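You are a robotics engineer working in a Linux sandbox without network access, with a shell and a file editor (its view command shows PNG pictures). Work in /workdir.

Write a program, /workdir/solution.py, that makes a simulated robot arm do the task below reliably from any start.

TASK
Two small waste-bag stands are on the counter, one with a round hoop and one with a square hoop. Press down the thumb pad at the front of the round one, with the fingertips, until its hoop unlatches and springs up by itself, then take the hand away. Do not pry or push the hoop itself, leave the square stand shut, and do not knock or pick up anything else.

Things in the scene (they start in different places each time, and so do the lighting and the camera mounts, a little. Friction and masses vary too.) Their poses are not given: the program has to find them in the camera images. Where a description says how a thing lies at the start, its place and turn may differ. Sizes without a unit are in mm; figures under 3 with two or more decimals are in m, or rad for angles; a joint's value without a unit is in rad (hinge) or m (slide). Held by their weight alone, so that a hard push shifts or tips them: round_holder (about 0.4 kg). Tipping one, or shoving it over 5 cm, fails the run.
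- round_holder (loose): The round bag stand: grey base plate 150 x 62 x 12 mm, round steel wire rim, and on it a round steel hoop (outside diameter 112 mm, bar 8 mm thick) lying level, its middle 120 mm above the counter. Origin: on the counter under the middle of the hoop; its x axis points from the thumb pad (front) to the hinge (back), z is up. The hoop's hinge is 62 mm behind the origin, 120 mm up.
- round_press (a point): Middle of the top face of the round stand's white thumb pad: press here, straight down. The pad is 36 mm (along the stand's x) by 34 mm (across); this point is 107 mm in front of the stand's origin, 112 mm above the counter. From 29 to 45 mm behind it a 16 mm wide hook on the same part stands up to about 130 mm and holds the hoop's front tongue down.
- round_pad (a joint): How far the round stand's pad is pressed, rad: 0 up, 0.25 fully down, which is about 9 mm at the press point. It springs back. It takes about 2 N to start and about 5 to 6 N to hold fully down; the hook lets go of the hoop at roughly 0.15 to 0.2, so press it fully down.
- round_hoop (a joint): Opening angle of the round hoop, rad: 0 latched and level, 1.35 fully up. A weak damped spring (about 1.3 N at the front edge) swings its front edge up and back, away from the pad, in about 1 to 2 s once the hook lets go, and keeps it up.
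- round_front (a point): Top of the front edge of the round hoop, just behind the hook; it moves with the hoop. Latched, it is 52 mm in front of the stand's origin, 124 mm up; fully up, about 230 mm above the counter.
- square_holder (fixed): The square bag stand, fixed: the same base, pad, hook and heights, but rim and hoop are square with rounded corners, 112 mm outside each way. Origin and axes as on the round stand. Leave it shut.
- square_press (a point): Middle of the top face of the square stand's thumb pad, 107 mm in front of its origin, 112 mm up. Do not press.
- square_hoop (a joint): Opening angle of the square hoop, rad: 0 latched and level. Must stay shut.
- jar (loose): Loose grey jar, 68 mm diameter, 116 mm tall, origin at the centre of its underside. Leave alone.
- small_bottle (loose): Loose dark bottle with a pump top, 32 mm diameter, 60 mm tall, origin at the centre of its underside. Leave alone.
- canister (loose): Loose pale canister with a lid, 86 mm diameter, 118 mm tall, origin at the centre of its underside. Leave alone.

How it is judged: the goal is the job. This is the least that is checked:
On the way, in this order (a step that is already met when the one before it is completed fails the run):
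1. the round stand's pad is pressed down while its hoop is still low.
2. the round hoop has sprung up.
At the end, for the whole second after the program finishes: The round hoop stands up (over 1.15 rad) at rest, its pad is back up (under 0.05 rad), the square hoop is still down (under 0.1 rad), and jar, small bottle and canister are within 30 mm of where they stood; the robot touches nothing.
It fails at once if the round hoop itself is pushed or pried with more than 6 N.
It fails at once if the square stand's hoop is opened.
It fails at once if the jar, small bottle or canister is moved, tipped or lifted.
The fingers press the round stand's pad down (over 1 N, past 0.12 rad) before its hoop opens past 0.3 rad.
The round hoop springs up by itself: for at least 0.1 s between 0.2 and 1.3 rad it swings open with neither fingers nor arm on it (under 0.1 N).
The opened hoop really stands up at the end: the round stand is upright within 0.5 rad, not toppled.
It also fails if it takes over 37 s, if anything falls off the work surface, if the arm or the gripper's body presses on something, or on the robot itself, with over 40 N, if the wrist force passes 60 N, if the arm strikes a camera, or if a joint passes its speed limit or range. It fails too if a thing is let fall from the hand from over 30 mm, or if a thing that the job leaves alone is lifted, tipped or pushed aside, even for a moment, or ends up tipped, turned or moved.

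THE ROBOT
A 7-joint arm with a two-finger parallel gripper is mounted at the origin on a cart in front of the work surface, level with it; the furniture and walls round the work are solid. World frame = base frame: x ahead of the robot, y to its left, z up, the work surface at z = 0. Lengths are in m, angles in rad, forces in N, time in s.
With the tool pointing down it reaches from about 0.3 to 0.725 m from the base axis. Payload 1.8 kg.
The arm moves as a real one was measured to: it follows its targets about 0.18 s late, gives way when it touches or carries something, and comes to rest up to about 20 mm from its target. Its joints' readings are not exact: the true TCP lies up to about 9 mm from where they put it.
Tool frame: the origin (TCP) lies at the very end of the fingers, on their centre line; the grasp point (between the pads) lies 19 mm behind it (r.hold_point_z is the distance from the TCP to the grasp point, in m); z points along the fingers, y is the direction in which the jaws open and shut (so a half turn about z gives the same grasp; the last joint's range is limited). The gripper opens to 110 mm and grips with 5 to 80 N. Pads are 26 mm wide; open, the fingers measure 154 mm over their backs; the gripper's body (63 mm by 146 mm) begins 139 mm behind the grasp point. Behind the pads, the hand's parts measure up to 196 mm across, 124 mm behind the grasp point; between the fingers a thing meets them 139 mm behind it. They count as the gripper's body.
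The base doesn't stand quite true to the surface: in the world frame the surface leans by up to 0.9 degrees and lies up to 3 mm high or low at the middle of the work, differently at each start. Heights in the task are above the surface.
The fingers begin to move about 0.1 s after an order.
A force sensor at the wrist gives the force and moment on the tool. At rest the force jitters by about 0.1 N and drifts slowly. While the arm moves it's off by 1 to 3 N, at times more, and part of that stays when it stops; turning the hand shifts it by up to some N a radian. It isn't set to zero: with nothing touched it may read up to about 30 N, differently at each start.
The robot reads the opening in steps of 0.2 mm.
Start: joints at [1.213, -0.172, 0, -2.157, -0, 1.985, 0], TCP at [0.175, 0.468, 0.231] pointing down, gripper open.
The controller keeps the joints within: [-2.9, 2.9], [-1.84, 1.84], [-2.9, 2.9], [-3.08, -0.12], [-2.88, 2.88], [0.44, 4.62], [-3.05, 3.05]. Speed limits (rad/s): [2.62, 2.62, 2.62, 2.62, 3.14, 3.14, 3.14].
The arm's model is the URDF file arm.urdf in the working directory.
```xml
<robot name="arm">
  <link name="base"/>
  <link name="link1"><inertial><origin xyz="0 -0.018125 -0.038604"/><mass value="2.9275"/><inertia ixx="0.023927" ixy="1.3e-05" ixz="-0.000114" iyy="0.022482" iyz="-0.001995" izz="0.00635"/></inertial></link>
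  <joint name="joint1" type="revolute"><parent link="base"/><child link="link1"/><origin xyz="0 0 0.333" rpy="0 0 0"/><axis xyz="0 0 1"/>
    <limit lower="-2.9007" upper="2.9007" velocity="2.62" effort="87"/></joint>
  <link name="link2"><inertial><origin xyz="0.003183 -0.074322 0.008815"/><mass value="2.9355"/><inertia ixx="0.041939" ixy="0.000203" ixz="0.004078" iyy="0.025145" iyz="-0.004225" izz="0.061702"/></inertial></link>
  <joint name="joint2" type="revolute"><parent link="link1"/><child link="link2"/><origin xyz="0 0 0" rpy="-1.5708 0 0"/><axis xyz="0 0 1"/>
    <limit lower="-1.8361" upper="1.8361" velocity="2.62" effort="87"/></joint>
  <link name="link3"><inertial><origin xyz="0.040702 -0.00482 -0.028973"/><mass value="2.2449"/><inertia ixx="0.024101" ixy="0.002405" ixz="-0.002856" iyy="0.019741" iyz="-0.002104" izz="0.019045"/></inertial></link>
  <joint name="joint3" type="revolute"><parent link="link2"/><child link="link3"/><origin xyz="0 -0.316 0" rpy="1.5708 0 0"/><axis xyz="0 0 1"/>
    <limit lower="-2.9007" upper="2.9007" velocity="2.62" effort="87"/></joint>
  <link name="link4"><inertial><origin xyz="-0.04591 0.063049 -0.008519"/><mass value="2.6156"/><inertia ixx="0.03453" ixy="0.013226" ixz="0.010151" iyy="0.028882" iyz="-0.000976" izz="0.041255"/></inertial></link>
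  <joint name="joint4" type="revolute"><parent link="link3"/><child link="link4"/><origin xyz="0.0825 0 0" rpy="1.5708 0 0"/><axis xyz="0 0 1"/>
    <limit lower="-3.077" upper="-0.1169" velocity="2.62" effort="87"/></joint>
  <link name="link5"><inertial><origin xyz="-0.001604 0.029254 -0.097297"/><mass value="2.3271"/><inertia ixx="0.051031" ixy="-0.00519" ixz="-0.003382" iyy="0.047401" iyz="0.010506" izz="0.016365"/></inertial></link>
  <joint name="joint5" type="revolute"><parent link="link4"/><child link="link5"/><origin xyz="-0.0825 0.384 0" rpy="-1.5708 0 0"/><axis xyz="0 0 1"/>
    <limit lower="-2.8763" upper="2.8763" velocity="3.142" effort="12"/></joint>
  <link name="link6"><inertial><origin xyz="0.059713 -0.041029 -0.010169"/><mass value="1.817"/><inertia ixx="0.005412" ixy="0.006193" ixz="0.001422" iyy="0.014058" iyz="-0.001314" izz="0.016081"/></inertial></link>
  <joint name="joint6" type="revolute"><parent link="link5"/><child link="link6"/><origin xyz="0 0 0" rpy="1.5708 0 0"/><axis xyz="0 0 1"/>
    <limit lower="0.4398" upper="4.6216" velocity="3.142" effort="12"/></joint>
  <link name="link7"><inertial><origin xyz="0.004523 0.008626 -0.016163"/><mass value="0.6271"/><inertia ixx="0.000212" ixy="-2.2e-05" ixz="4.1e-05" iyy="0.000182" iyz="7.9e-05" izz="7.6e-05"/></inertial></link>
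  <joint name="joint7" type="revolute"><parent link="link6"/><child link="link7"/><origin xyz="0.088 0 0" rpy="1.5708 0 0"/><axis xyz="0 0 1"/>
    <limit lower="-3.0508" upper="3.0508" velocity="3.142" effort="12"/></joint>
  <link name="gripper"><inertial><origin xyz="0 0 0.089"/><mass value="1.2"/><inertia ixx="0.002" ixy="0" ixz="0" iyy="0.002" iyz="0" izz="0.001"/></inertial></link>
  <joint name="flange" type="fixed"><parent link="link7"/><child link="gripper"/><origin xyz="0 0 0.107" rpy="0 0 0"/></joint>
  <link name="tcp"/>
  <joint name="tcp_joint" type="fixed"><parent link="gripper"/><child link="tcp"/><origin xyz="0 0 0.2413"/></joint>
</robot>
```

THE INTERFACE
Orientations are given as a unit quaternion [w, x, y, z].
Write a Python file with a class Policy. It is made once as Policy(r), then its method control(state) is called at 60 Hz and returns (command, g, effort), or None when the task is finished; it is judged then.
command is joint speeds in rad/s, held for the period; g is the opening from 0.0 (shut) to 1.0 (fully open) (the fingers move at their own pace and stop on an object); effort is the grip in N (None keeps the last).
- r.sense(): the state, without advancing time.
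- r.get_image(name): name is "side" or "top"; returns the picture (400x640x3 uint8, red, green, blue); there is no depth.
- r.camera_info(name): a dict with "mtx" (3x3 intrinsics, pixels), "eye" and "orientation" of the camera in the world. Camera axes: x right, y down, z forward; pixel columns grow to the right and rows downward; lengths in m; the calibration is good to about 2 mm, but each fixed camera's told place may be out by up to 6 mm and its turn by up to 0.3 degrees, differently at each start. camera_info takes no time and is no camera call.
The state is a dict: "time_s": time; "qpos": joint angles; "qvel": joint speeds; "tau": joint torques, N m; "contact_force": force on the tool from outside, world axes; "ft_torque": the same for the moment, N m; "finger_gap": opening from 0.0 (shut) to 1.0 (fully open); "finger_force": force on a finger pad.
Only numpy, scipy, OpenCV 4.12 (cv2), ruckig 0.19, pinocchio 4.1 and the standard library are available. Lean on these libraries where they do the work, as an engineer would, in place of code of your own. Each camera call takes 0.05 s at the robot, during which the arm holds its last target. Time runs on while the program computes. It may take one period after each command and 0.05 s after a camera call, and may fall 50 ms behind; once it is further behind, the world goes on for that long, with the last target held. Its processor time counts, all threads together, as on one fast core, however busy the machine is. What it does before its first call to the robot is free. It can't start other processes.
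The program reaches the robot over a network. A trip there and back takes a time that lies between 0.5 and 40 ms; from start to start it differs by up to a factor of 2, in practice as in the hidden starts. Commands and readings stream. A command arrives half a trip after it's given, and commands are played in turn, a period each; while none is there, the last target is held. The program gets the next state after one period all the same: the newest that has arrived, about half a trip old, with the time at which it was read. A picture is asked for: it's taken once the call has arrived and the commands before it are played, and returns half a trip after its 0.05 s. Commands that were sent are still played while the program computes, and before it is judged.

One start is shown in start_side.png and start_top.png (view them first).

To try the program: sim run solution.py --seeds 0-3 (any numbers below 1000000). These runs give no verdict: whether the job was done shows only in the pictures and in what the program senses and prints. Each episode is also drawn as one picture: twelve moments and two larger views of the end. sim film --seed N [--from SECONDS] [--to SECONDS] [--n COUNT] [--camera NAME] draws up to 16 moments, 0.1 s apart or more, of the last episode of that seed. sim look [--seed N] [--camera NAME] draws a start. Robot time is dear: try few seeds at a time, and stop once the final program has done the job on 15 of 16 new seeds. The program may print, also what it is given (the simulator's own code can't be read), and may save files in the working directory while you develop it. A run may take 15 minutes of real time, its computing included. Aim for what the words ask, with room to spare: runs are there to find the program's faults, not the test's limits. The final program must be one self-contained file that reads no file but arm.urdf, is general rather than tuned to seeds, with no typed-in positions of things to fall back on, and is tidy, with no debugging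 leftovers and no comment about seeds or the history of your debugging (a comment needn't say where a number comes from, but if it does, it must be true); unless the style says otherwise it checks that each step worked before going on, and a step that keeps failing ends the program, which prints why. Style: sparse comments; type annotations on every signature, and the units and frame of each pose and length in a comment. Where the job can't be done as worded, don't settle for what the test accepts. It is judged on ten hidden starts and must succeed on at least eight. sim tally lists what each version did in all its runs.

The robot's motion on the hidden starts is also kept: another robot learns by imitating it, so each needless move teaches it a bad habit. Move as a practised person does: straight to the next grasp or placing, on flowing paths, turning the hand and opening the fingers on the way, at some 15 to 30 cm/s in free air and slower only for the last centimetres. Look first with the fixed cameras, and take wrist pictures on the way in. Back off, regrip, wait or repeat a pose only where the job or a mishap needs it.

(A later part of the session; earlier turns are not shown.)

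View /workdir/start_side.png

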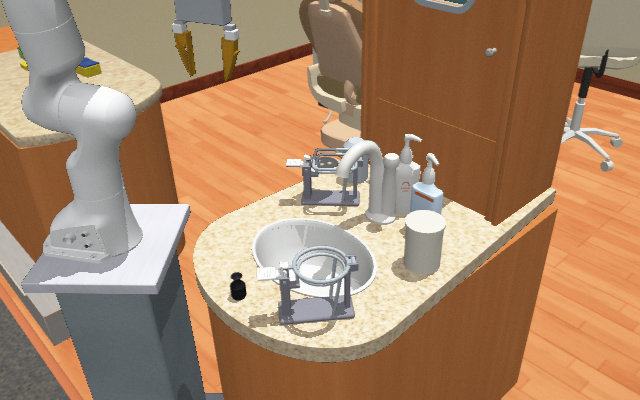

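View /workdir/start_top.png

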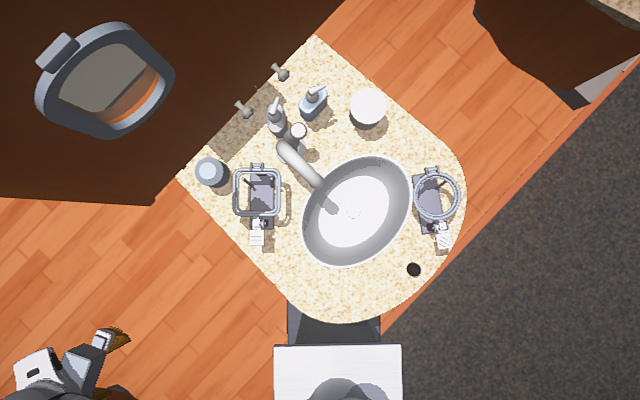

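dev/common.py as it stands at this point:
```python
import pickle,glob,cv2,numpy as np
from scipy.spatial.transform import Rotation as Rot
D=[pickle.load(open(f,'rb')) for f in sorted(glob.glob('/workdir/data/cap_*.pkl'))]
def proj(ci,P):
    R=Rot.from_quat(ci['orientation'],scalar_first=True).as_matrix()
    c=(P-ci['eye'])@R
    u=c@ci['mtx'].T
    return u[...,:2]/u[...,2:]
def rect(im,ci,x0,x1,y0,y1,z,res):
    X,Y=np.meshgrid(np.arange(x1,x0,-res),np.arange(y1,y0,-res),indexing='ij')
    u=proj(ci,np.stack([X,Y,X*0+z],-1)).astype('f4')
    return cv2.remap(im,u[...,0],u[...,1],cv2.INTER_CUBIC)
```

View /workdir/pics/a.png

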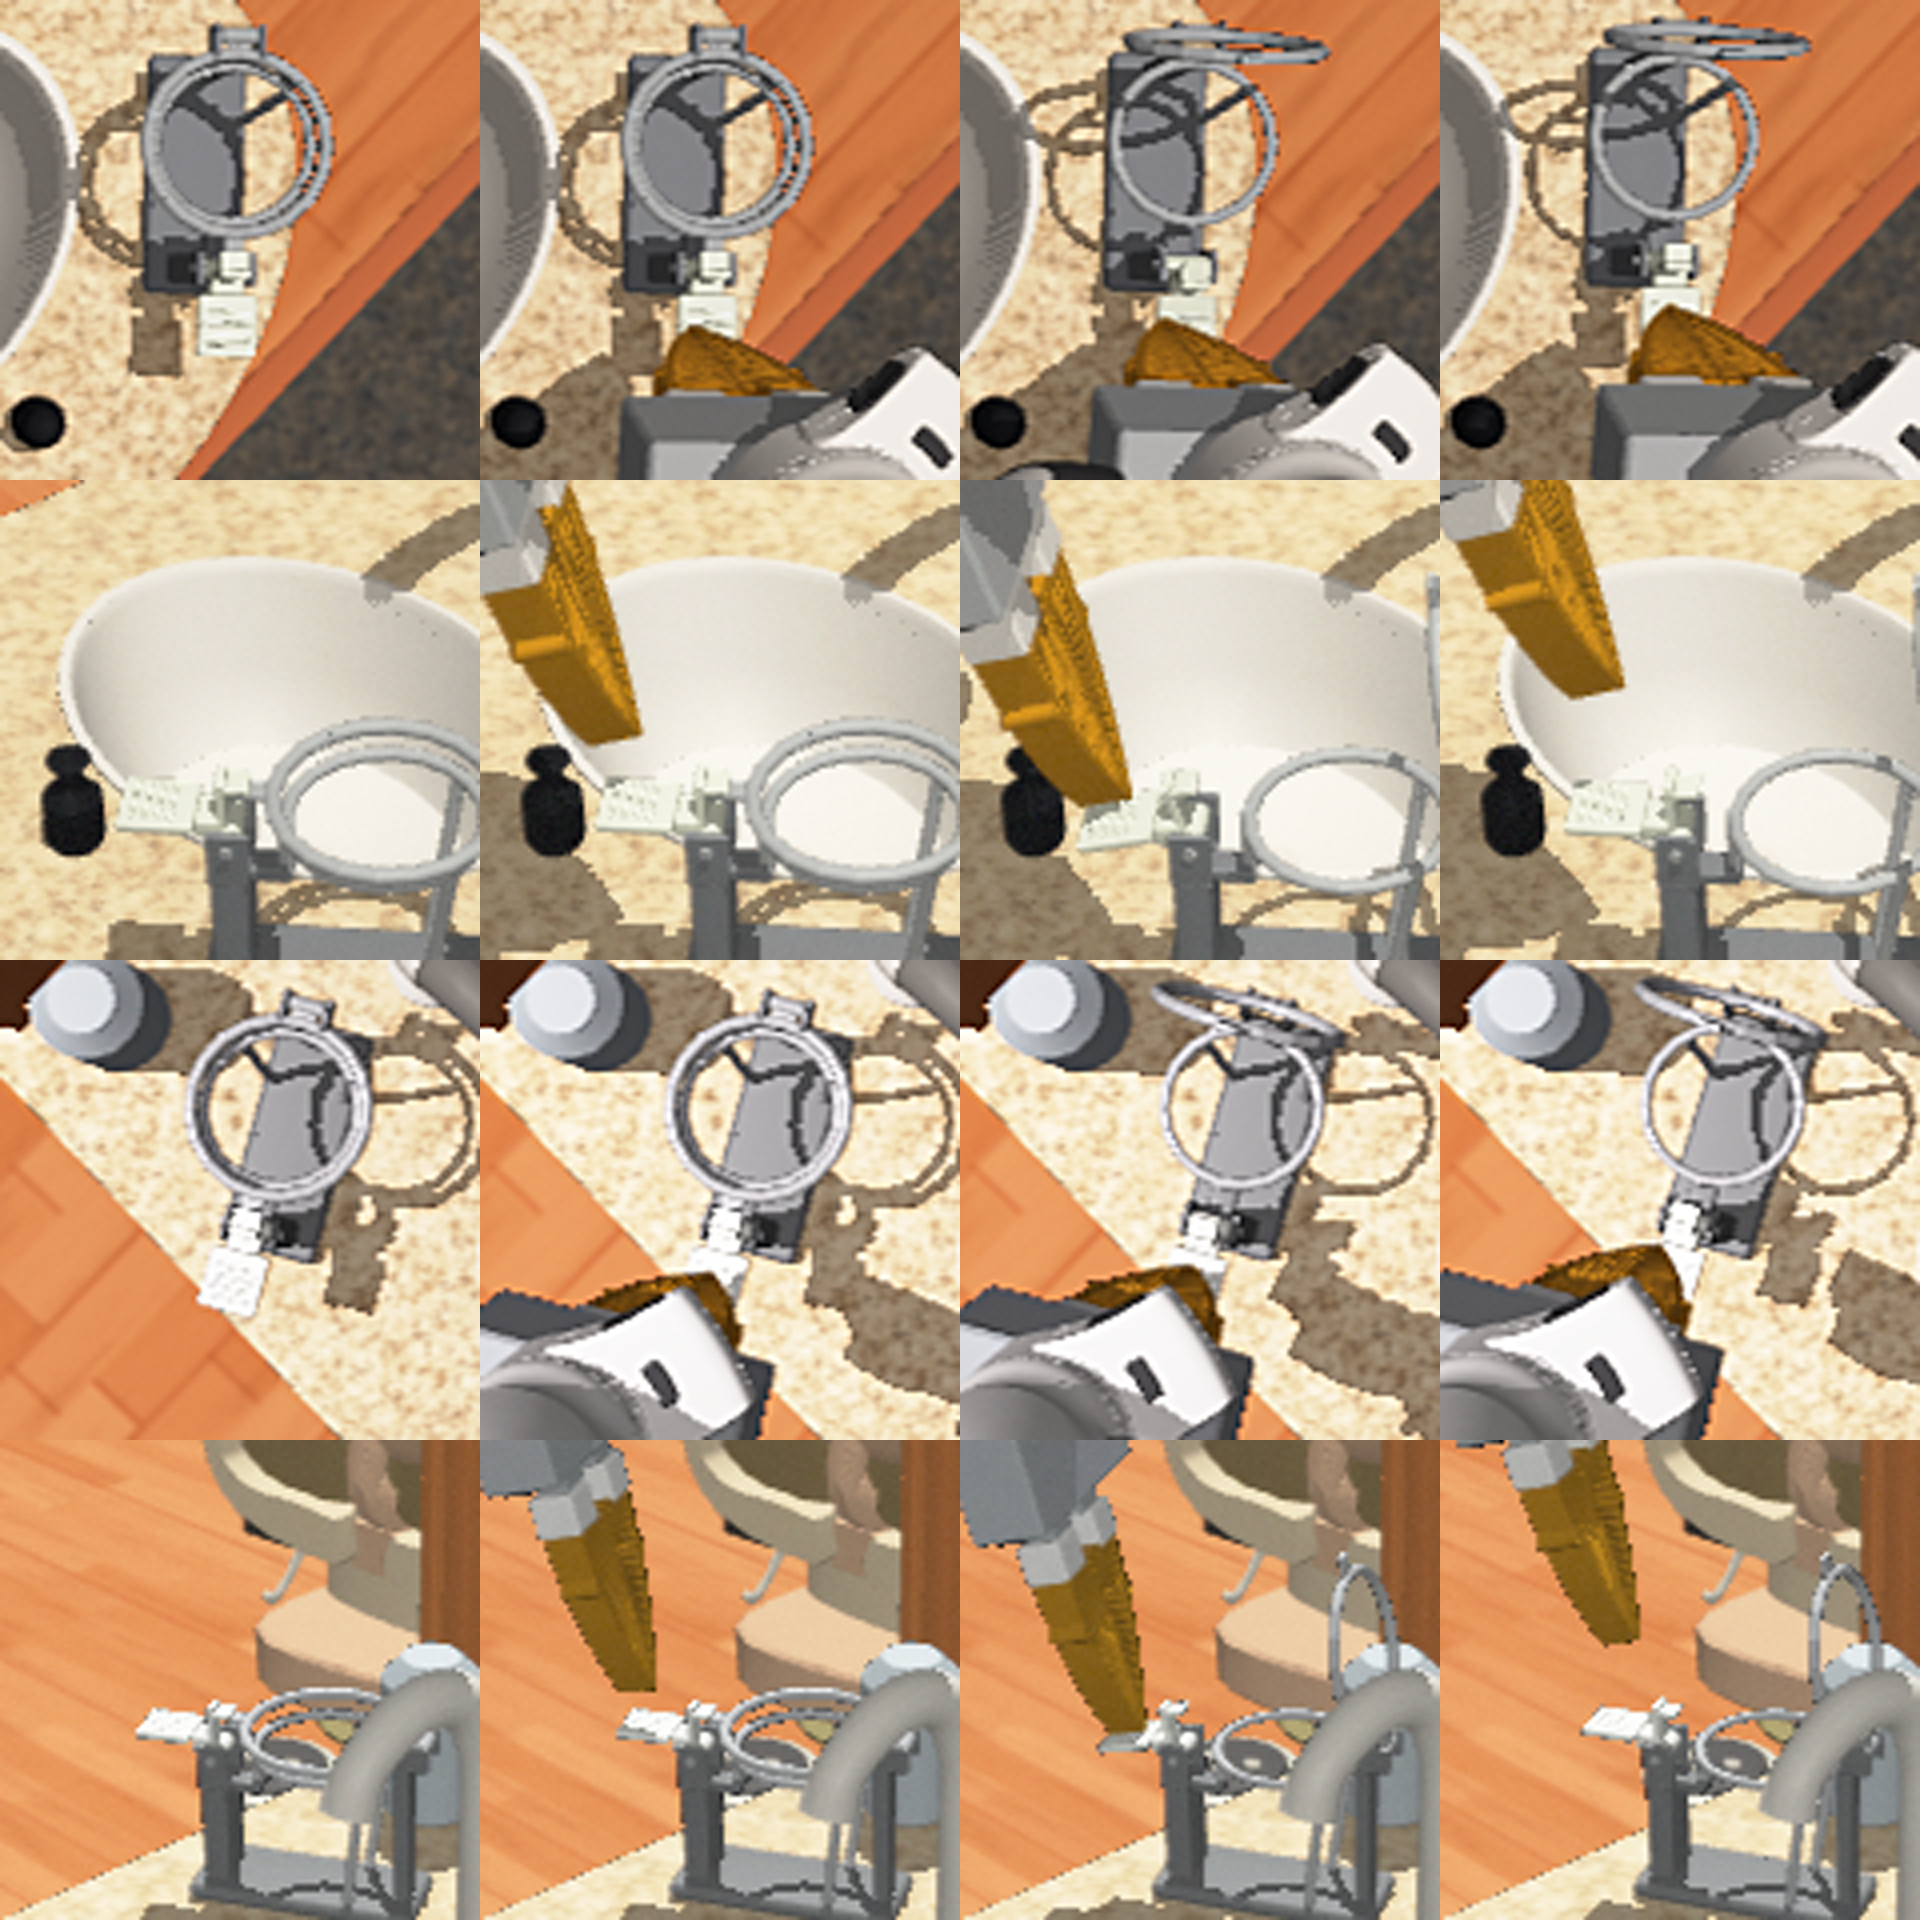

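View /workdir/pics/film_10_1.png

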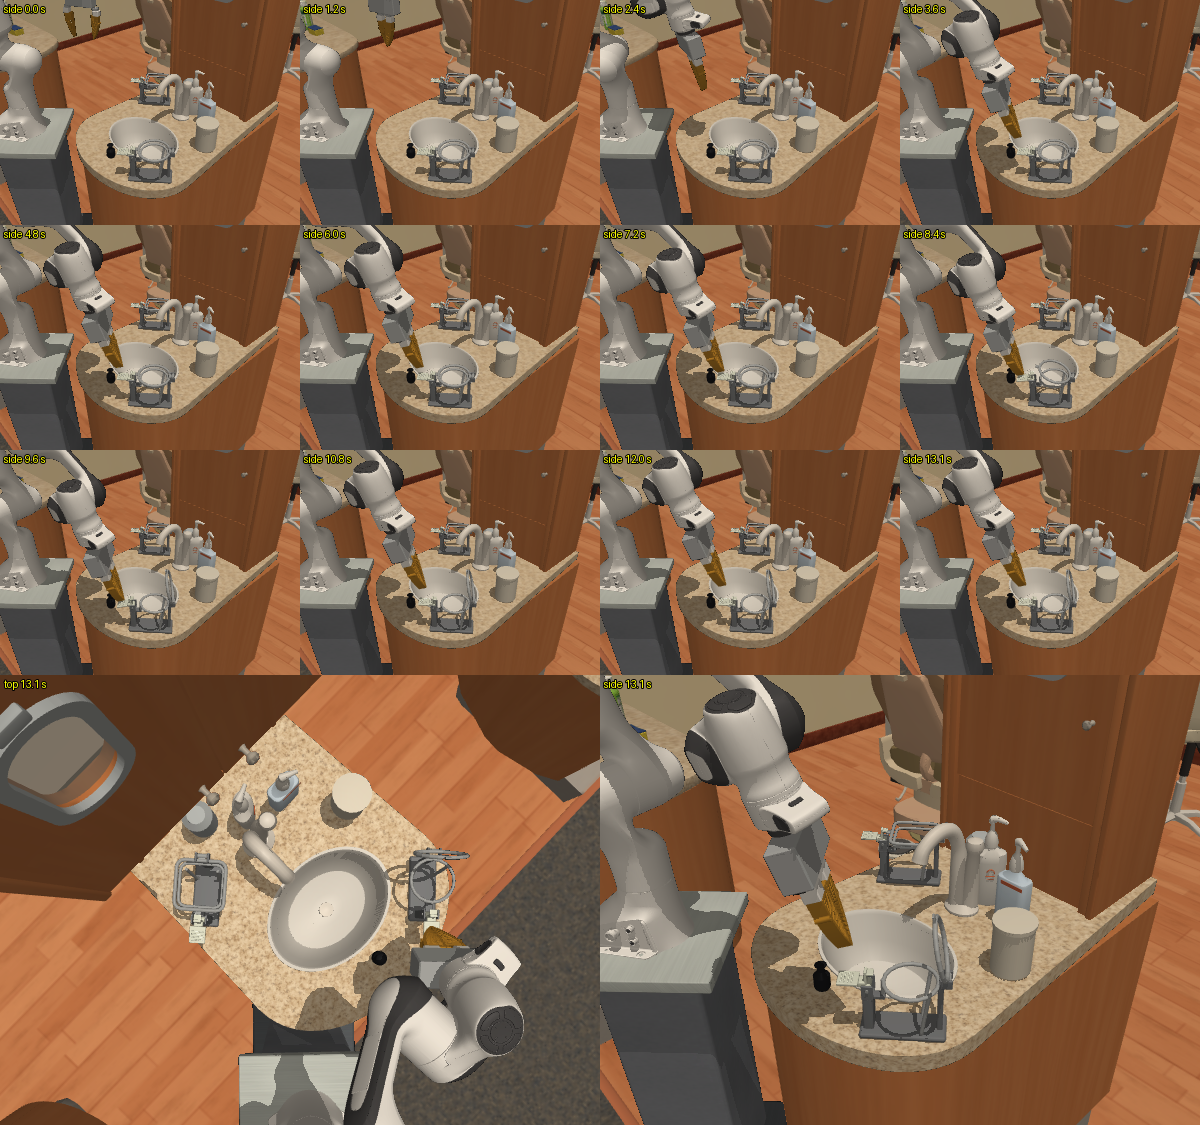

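```bash
cd /workdir; cat > solution.py <<'E'
"""Open the round bag stand by pressing its thumb pad with the shut fingertips.

Lengths are in m, angles in rad, forces in N, times in s. The world frame is the robot's base
frame. A stand pose is (x, y, yaw) in the world. The stand frame has its origin on the counter
under the middle of the hoop, x from the pad to the hinge, z up.
"""
from collections.abc import Generator
from typing import Any

import cv2
import numpy as np
import pinocchio as pin
from ruckig import InputParameter, Ruckig, Trajectory
from scipy.interpolate import BPoly
from scipy.optimize import minimize
from scipy.spatial.transform import Rotation

Array = np.ndarray
Maps = tuple[Array, Array]
Steps = Generator[Array, None, Any]

DT = 1 / 60
UP = np.array([0.0, 0.0, 1.0])

# The stands: m, stand frame.
PRESS = np.array([-0.107, 0.0, 0.112])
PAD_HALF = np.array([0.018, 0.017])
HINGE = np.array([0.062, 0.0, 0.120])
HOOP_RADIUS = 0.056
HOOP_BAR = 0.008
SQUARE_CORNER = 0.020
HOOP_UP = 1.25  # rad; a hoop seen above this counts as standing

# The hand.
TIP_EDGE = np.array([0.0115, 0.0, 0.0])  # m, tool frame: the fingertips' edge nearest the hook
LEAN = 0.28  # rad, away from the hoop
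GRIP = 30.0  # N
ARM_LAG = 0.2  # s
JOINT_SPEED = 2.0  # rad/s
TRAVEL_SPEED = 0.27  # m/s
ENTRY_SPEED = 0.06  # m/s, at the standoff
PRESS_SPEED = 0.02  # m/s

# The press: m, stand frame; heights are of the TCP above the pad.
AIM = PRESS + [0.004, 0.0, 0.0]  # for the TCP; the leaning tips touch with their front edge
CLEAR = PRESS + [-0.055, 0.0, 0.085]  # where the TCP withdraws to
STANDOFF = 0.05
TOUCH_RANGE = (-0.03, 0.022)
MAX_STROKE = 0.016
TOUCH_FORCE = 1.5  # N
PRESS_FORCES = (6.0, 7.5, 9.0)  # N, one for each attempt


class StepFailed(Exception):
    """A step could not be done; the message says why."""


class Camera:
    """A fixed pinhole camera; its eye is in m, world frame."""

    def __init__(self, info: dict[str, Array]) -> None:
        self.mtx = np.asarray(info["mtx"])
        self.eye = np.asarray(info["eye"])
        self.rot = Rotation.from_quat(info["orientation"], scalar_first=True).as_matrix()

    def sample(self, image: Array, points: Array) -> Array:
        """Image values at a list or a grid of points (m, world frame)."""
        ray = (points - self.eye) @ self.rot @ self.mtx.T
        pixels = (ray[..., :2] / ray[..., 2:]).astype(np.float32)
        if pixels.ndim == 3:
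            return cv2.remap(image, pixels, None, cv2.INTER_LINEAR)
        return cv2.remap(image, pixels[None], None, cv2.INTER_LINEAR)[0]


def heading(yaw: float) -> Array:
    """Rotation from the stand frame to the world, for a yaw in rad."""
    return pin.exp3(yaw * UP)


def to_world(pose: Array, points: Array) -> Array:
    """Points (m) from the frame of a stand at pose to the world."""
    return points @ heading(pose[2]).T + [pose[0], pose[1], 0.0]


def level_grid(xs: Array, ys: Array, z: float) -> Array:
    """Grid of points at height z (m, in the frame of the arguments)."""
    return np.stack(np.meshgrid(xs, ys, [z], indexing="ij"), -1)[:, :, 0]


def colour_maps(image: Array) -> Maps:
    """How grey and how white each pixel is, 0 to 1; counter and floor are warm-coloured."""
    red, _, blue = cv2.split(image.astype(np.float32))
    grey = np.clip(1 - (red - blue) / (red + blue + 20) / 0.14, 0, 1)
    return grey, grey * blue / 255


def hoop_outline(corner: float, inset: float) -> Array:
    """Points inset from the outer edge of a level hoop with this corner radius (m, stand frame)."""
    angle = np.radians(np.r_[20:166:4, 195:341:4])
    straight = HOOP_RADIUS - corner
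    ring = HOOP_RADIUS * np.c_[np.cos(angle), np.sin(angle)]
    core = np.clip(ring * (1 + 0.3 * straight / HOOP_RADIUS), -straight, straight)
    normal = (ring - core) / np.linalg.norm(ring - core, axis=1, keepdims=True)
    return np.c_[core + normal * (corner - inset), np.full(len(angle), HINGE[2])]


def pad_outline(inset: float) -> Array:
    """Points inset from the pad's front and side edges (m, stand frame)."""
    along = np.linspace(-0.75, 0.75, 8)
    half_x, half_y = PAD_HALF
    sides = [(a * half_x, side * (half_y - inset), 0.0) for a in along for side in (-1, 1)]
    front = [(inset - half_x, a * half_y, 0.0) for a in along]
    return PRESS + np.array(sides + front)


class StandModel:
    """A shut stand, scored by the contrast across the edges of its hoop and of its pad."""

    def __init__(self, corner: float, reach: float = 0.0025) -> None:
        """corner is the hoop's corner radius; the picture is read reach to each side of an edge (m)."""
        self.hoop = hoop_outline(corner, reach), hoop_outline(corner, -reach)
        self.pad = pad_outline(reach), pad_outline(-reach)

    def contrast(self, camera: Camera, maps: Maps, pose: Array) -> Array:
        return np.array([
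            camera.sample(image, to_world(pose, inner)).mean() - camera.sample(image, to_world(pose, outer)).mean()
            for image, (inner, outer) in zip(maps, (self.hoop, self.pad))])

    def fit(self, camera: Camera, maps: Maps, guess: Array) -> tuple[Array, Array]:
        """The best stand pose near the guess, and its hoop and pad contrasts."""
        simplex = guess + np.vstack([np.zeros(3), np.diag([0.003, 0.003, 0.04])])
        pose = minimize(lambda p: -self.contrast(camera, maps, p).sum(), guess, method="Nelder-Mead",
                        options={"initial_simplex": simplex, "xatol": 3e-4, "fatol": 1e-3}).x
        return pose, self.contrast(camera, maps, pose)


def stand_guesses(camera: Camera, maps: Maps, count: int = 3) -> list[Array]:
    """The likeliest poses of a round stand, from a coarse search over the space ahead of the arm."""
    cell, margin = 0.004, 35  # m, cells
    xs, ys = np.arange(0.1, 0.95, cell), np.arange(-0.65, 0.65, cell)  # m, world frame
    grid = level_grid(xs, ys, HINGE[2])
    grey, white = (camera.sample(cv2.GaussianBlur(image, (0, 0), 0.7), grid) for image in maps)
    rows, cols = len(xs) - 2 * margin, len(ys) - 2 * margin

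    def response(view: Array, edges: tuple[Array, Array], yaw: float) -> Array:
        total = np.zeros((rows, cols), np.float32)
        for sign, points in zip((1, -1), edges):
            for i, j, _ in np.rint(points @ heading(yaw).T / cell).astype(int) + margin:
                total += sign * view[i:i + rows, j:j + cols]
        return np.maximum(total, 0)

    model = StandModel(HOOP_RADIUS, reach=0.005)
    yaws = np.radians(np.arange(-180, 180, 5))
    pads = np.array([response(white, model.pad, yaw) for yaw in yaws])
    score = response(grey, model.hoop, 0.0) * pads.max(axis=0)
    guesses = []
    for _ in range(count):
        i, j = np.unravel_index(score.argmax(), score.shape)
        guesses.append(np.array([xs[i + margin], ys[j + margin], yaws[pads[:, i, j].argmax()]]))
        cv2.circle(score, (int(j), int(i)), 6, 0, -1)
    return guesses


def find_shut_round_stand(camera: Camera, image: Array, near: Array | None = None) -> Array | None:
    """Pose of the round stand with its hoop down, searched near a given pose or everywhere."""
    maps = colour_maps(image)
    round_model, square_model = StandModel(HOOP_RADIUS), StandModel(SQUARE_CORNER)
    guesses = stand_guesses(camera, maps) if near is None else [near]
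    fits = [round_model.fit(camera, maps, guess) for guess in guesses]
    for pose, (hoop, pad) in sorted(fits, key=lambda fit: -fit[1].prod()):
        if hoop > 0.25 and pad > 0.3 and hoop > square_model.fit(camera, maps, pose)[1][0] + 0.1:
            return pose
    return None


def fingertip_offset(camera: Camera, image: Array, tool: pin.SE3, yaw: float) -> Array | None:
    """Where the fingertips are seen, less where the tool pose puts them (m, level, world frame)."""
    edge = tool.act(TIP_EDGE)
    span = np.arange(-0.03, 0.03, 0.0005)  # m, about the edge, along the stand's axes
    grid = level_grid(span, span, 0.0)
    red, green, blue = cv2.split(camera.sample(image.astype(np.float32), edge + grid @ heading(yaw).T))
    ochre = ((blue < 0.42 * green) & (green > 0.45 * red) & (red > 25)).astype(np.uint8)
    count, labels, stats, _ = cv2.connectedComponentsWithStats(ochre)
    if count < 2 or stats[1:, cv2.CC_STAT_AREA].max() < 300:
        return None
    fingers = grid[labels == 1 + stats[1:, cv2.CC_STAT_AREA].argmax()]
    reach = fingers[:, 0].max()
    tip = fingers[fingers[:, 0] > reach - 0.004]
    offset = np.array([reach, tip[:, 1].mean(), 0.0])
    if np.ptp(tip[:, 1]) > 0.03 or np.linalg.norm(offset) > 0.025:
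        return None
    return heading(yaw) @ offset


def raised_hoop_angle(camera: Camera, before: Array, after: Array, pose: Array) -> float | None:
    """Opening angle (rad) of the round hoop, found as a new thin grey arc; None if there is none."""
    change = np.clip(np.linalg.norm(after.astype(np.float32) - before, axis=2) / 50, 0, 1)
    new_grey = change * colour_maps(after)[0]
    bar = hoop_outline(HOOP_RADIUS, HOOP_BAR / 2) - HINGE
    angles = np.arange(0.5, 1.5, 0.02)
    scores = [camera.sample(new_grey, to_world(pose, HINGE + bar @ pin.exp3(np.array([0, a, 0])).T)).mean()
              for a in angles]
    return float(angles[np.argmax(scores)]) if max(scores) > 0.45 else None


def pressing_attitude(camera: Camera, pose: Array) -> Array:
    """Tool rotation in the world: leaning off the hoop, with the fingertips in the camera's sight."""
    sight = heading(pose[2]).T @ (camera.eye - to_world(pose, PRESS))
    back = np.tan(LEAN) + max(0.0, -sight[0] / sight[2])
    z_axis = np.array([back, -sight[1] / sight[2], -1.0])
    y_axis = np.cross(z_axis, [1.0, 0.0, 0.0])
    axes = np.column_stack([np.cross(y_axis, z_axis), y_axis, z_axis])
    return heading(pose[2]) @ (axes / np.linalg.norm(axes, axis=0))


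def path_timing(length: float, end_speed: float) -> Array:
    """Distance (m) along a path at each period, from rest to end_speed (m/s)."""
    limits = InputParameter(1)
    limits.current_position, limits.target_position = [0.0], [length]
    limits.target_velocity = [end_speed]
    limits.max_velocity, limits.max_acceleration, limits.max_jerk = [TRAVEL_SPEED], [0.6], [4.0]
    trajectory = Trajectory(1)
    Ruckig(1).calculate(limits, trajectory)
    times = np.linspace(0, trajectory.duration, int(trajectory.duration / DT) + 2)[1:]
    return np.array([trajectory.at_time(t)[0][0] for t in times])


class Arm:
    """Kinematics, and the joint target that the commands sent so far add up to."""

    def __init__(self) -> None:
        self.model = pin.buildModelFromUrdf("arm.urdf")
        self.data = self.model.createData()
        self.tcp = self.model.getFrameId("tcp")
        self.target = np.zeros(7)

    def tool(self, joints: Array) -> pin.SE3:
        """Tool pose (m, world frame) at these joint angles."""
        pin.framesForwardKinematics(self.model, self.data, joints)
        return self.data.oMf[self.tcp].copy()

    def step_to(self, position: Array, rotation: Array) -> Array:
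        """Joint speeds that take the target to a nearby tool pose (m, world frame) in one period."""
        joints = self.target.copy()
        for _ in range(2):
            tool = self.tool(joints)
            jacobian = pin.computeFrameJacobian(self.model, self.data, joints, self.tcp, pin.LOCAL_WORLD_ALIGNED)
            error = np.r_[position - tool.translation, pin.log3(rotation @ tool.rotation.T)]
            elbow_up = -0.02 * joints[2] * np.eye(7)[2]
            joints += elbow_up + np.linalg.lstsq(jacobian, error - jacobian @ elbow_up, rcond=1e-3)[0]
        joints = np.clip(joints, self.model.lowerPositionLimit + 0.05, self.model.upperPositionLimit - 0.05)
        speeds = (joints - self.target) / DT
        speeds /= max(1.0, np.abs(speeds).max() / JOINT_SPEED)
        self.target = self.target + speeds * DT
        return speeds


class Policy:
    def __init__(self, r: Any) -> None:
        cv2.setNumThreads(1)
        self.arm = Arm()
        self.r = r
        self.camera = Camera(r.camera_info("top"))
        self.state: dict[str, Any] = {}
        self.steps = self.open_stand()

    def control(self, state: dict[str, Any]) -> tuple[Array, float, float] | None:
        self.state = state
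        try:
            return next(self.steps), 0.0, GRIP
        except StopIteration:
            return None
        except StepFailed as failure:
            print(f"Stopped: {failure}")
            return None

    def open_stand(self) -> Steps:
        self.arm.target = np.array(self.state["qpos"], dtype=float)
        before, pose = self.locate_stand()
        for force in PRESS_FORCES:
            rotation = pressing_attitude(self.camera, pose)
            yield from self.approach(pose, rotation)
            outcome = yield from self.press(pose, rotation, force)
            yield from self.withdraw(pose, rotation)
            still_shut = yield from self.watch_hoop(before, pose)
            if still_shut is None:
                return
            print(f"The hoop is still shut: {outcome}.")
            pose = still_shut
        raise StepFailed(f"the hoop did not unlatch in {len(PRESS_FORCES)} attempts.")

    def locate_stand(self) -> tuple[Array, Array]:
        """A top picture and the pose of the round stand in it."""
        for _ in range(3):
            image = self.r.get_image("top")
            pose = find_shut_round_stand(self.camera, image)
            if pose is not None:
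                return image, pose
        raise StepFailed("no round stand was found in the top pictures.")

    def follow(self, points: list[Array], rotation: Array, end_speed: float) -> Steps:
        """Run along the Bezier curve from the TCP's target through these control points (m, world)."""
        start = self.arm.tool(self.arm.target)
        curve = BPoly(np.array([start.translation, *points])[:, None], [0, 1])
        knots = np.linspace(0, 1, 400)
        arc = np.r_[0, np.linalg.norm(np.diff(curve(knots), axis=0), axis=1).cumsum()]
        turn = pin.log3(rotation @ start.rotation.T)
        distances = path_timing(arc[-1], end_speed)
        shares = np.minimum(np.linspace(0, 1.1, len(distances)), 1)
        for position, share in zip(curve(np.interp(distances, arc, knots)), shares):
            yield self.arm.step_to(position, pin.exp3(turn * share ** 2 * (3 - 2 * share)) @ start.rotation)

    def approach(self, pose: Array, rotation: Array) -> Steps:
        """Sweep over to the standoff above the pad, and arrive there moving straight down."""
        standoff = to_world(pose, AIM) + STANDOFF * UP
        start = self.arm.tool(self.arm.target).translation
        drop = max(start[2] - standoff[2], 0.03)
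        yield from self.follow([standoff + drop * UP, standoff + 0.5 * drop * UP, standoff], rotation, ENTRY_SPEED)

    def see_fingertips(self, yaw: float) -> Array | None:
        """The fingertips' offset (m, world frame) in a new top picture."""
        image = self.r.get_image("top")
        joints = (self.state["qpos"] + self.r.sense()["qpos"]) / 2
        return fingertip_offset(self.camera, image, self.arm.tool(joints), yaw)

    def press(self, pose: Array, rotation: Array, force: float) -> Steps:
        """Go down onto the pad, centring on it on the way, until it bottoms; returns what happened."""
        aim = to_world(pose, AIM)  # m, world frame, as are goal, expected, trim and tcp
        goal = self.arm.tool(self.arm.target).translation
        expected = self.arm.tool(self.state["qpos"]).translation
        trim = np.zeros(3)
        looks = [STANDOFF + 0.005, STANDOFF - 0.005, STANDOFF - 0.015]  # heights, m
        offset = touch_height = None
        readings: list[float] = []
        unloaded = 0.0
        while True:
            tcp = self.arm.tool(self.state["qpos"]).translation
            height = tcp[2] - aim[2]
            readings.append(self.state["contact_force"][2])
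            if offset is None and height < looks[0]:
                offset = self.see_fingertips(pose[2])
                looks.pop(0)
                if offset is not None:
                    aim -= offset
                elif not looks:
                    return "the fingertips were not seen above the pad"

            if height > TOUCH_RANGE[1]:
                unloaded = np.median(readings[-20:])
            load = np.mean(readings[-4:]) - unloaded
            if touch_height is None and height < TOUCH_RANGE[1] and load > TOUCH_FORCE:
                touch_height = height
            elif load < TOUCH_FORCE / 3:
                touch_height = None
            if touch_height is None:
                if height < TOUCH_RANGE[0]:
                    return "the fingertips missed the pad"
                # Joint friction leaves the arm short of its target: integrate that error away.
                goal[:2] += (aim - goal)[:2] * DT / 0.1
                expected += (goal - expected) * DT / ARM_LAG
                trim[:2] = np.clip(trim + 3.0 * DT * (expected - tcp), -0.02, 0.02)[:2]
            elif load > force or touch_height - height > MAX_STROKE:
                return f"pressed {touch_height - height:.3f} m deep with {load:.1f} N"
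            if tcp[2] - goal[2] > 0.04:
                return "the hand was held up on its way down"

            goal[2] -= DT * np.interp(goal[2] - aim[2], [TOUCH_RANGE[1], STANDOFF], [PRESS_SPEED, ENTRY_SPEED])
            yield self.arm.step_to(goal + trim, rotation)

    def withdraw(self, pose: Array, rotation: Array) -> Steps:
        """Lift off the pad and draw back from the hoop."""
        start = self.arm.tool(self.arm.target).translation
        clear = to_world(pose, CLEAR)
        lift = 0.6 * (clear[2] - start[2])
        yield from self.pause(ARM_LAG)  # lets the arm catch up and the hoop's tongue pass the hook
        yield from self.follow([start - lift * rotation[:, 2], clear], rotation, 0.0)

    def pause(self, seconds: float) -> Steps:
        for _ in range(round(seconds / DT)):
            yield np.zeros(7)

    def watch_hoop(self, before: Array, pose: Array) -> Steps:
        """Wait until the hoop stands still, up (returns None) or shut (returns the stand's pose)."""
        previous = None
        for _ in range(12):
            yield from self.pause(0.25)
            image = self.r.get_image("top")
            angle = raised_hoop_angle(self.camera, before, image, pose)
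            if angle is None:
                still_shut = find_shut_round_stand(self.camera, image, near=pose)
                if still_shut is not None:
                    return still_shut
            elif previous is not None and angle > HOOP_UP and abs(angle - previous) < 0.03:
                print(f"The round hoop stands up at {angle:.2f} rad.")
                return None
            previous = angle
        raise StepFailed("the hoop is no longer seen shut, but it is not seen standing up either.")
E
cat > dev/t3.py <<'E'
from common import *
import sys; sys.path.insert(0,'/workdir')
from solution import *
np.set_printoptions(suppress=True,linewidth=200,precision=3)
a=Arm()
for f in sorted(glob.glob('data/exp_*.pkl')):
  L,pics,pose=pickle.load(open(f,'rb'))
  print(L[:,1:8].min(0),L[:,1:8].max(0))
  b=pics[0][2]['top'][0]
  for tag,st,im in pics:
    c=Camera(im['top'][1]); i=im['top'][0]
    print(tag,fingertip_offset(c,i,a.tool(st['qpos']),pose[2]),raised_hoop_angle(c,b,i,pose),find_shut_round_stand(c,i,pose))
T=[]
for d in D:
  c=Camera(d['top'][1]); print(find_shut_round_stand(c,d['top'][0]))
  im=d['top'][0][300:400,40:160]; r,g,b=cv2.split(im.astype('f4'))
  m=((b<.42*g)&(g>.45*r)&(r>25)).astype('u1')*255
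  T.append(np.vstack([im[...,::-1],np.dstack([m]*3)]))
cv2.imwrite('pics/a.png',cv2.resize(np.hstack(T),None,fx=2,fy=2))
E
python3 dev/t3.py
```

View /workdir/pics/a.png

```text
[-0.596 -0.916 -0.313 -2.752 -0.207  1.958 -0.793] [ 1.213 -0.169  0.    -2.157  0.294  2.633  0.   ]
start None None [ 0.532 -0.261 -0.044]
hover [-0.007  0.012  0.   ] None None
pressed [-0.007  0.013  0.   ] 1.3800000000000008 None
end [-0.006  0.012  0.   ] 1.4000000000000008 None
[ 0.581 -0.353 -0.06  -2.553 -0.372  1.985 -0.   ] [ 1.213 -0.164  0.002 -2.157  0.     2.529  1.164]
start None None [ 0.541  0.199 -0.294]
hover [-0.002  0.002  0.   ] None None
pressed [-0.002  0.002  0.   ] 1.3800000000000008 None
end [-0.002  0.003  0.   ] 1.4000000000000008 None
[ 0.532 -0.261 -0.045]
[ 0.529 -0.27   0.112]
[ 0.541  0.199 -0.294]
[ 0.573 -0.244 -0.085]
[ 0.544 -0.252  0.076]
[0.526 0.179 0.137]
[0.495 0.195 0.242]
[ 0.576 -0.226  0.164]
```

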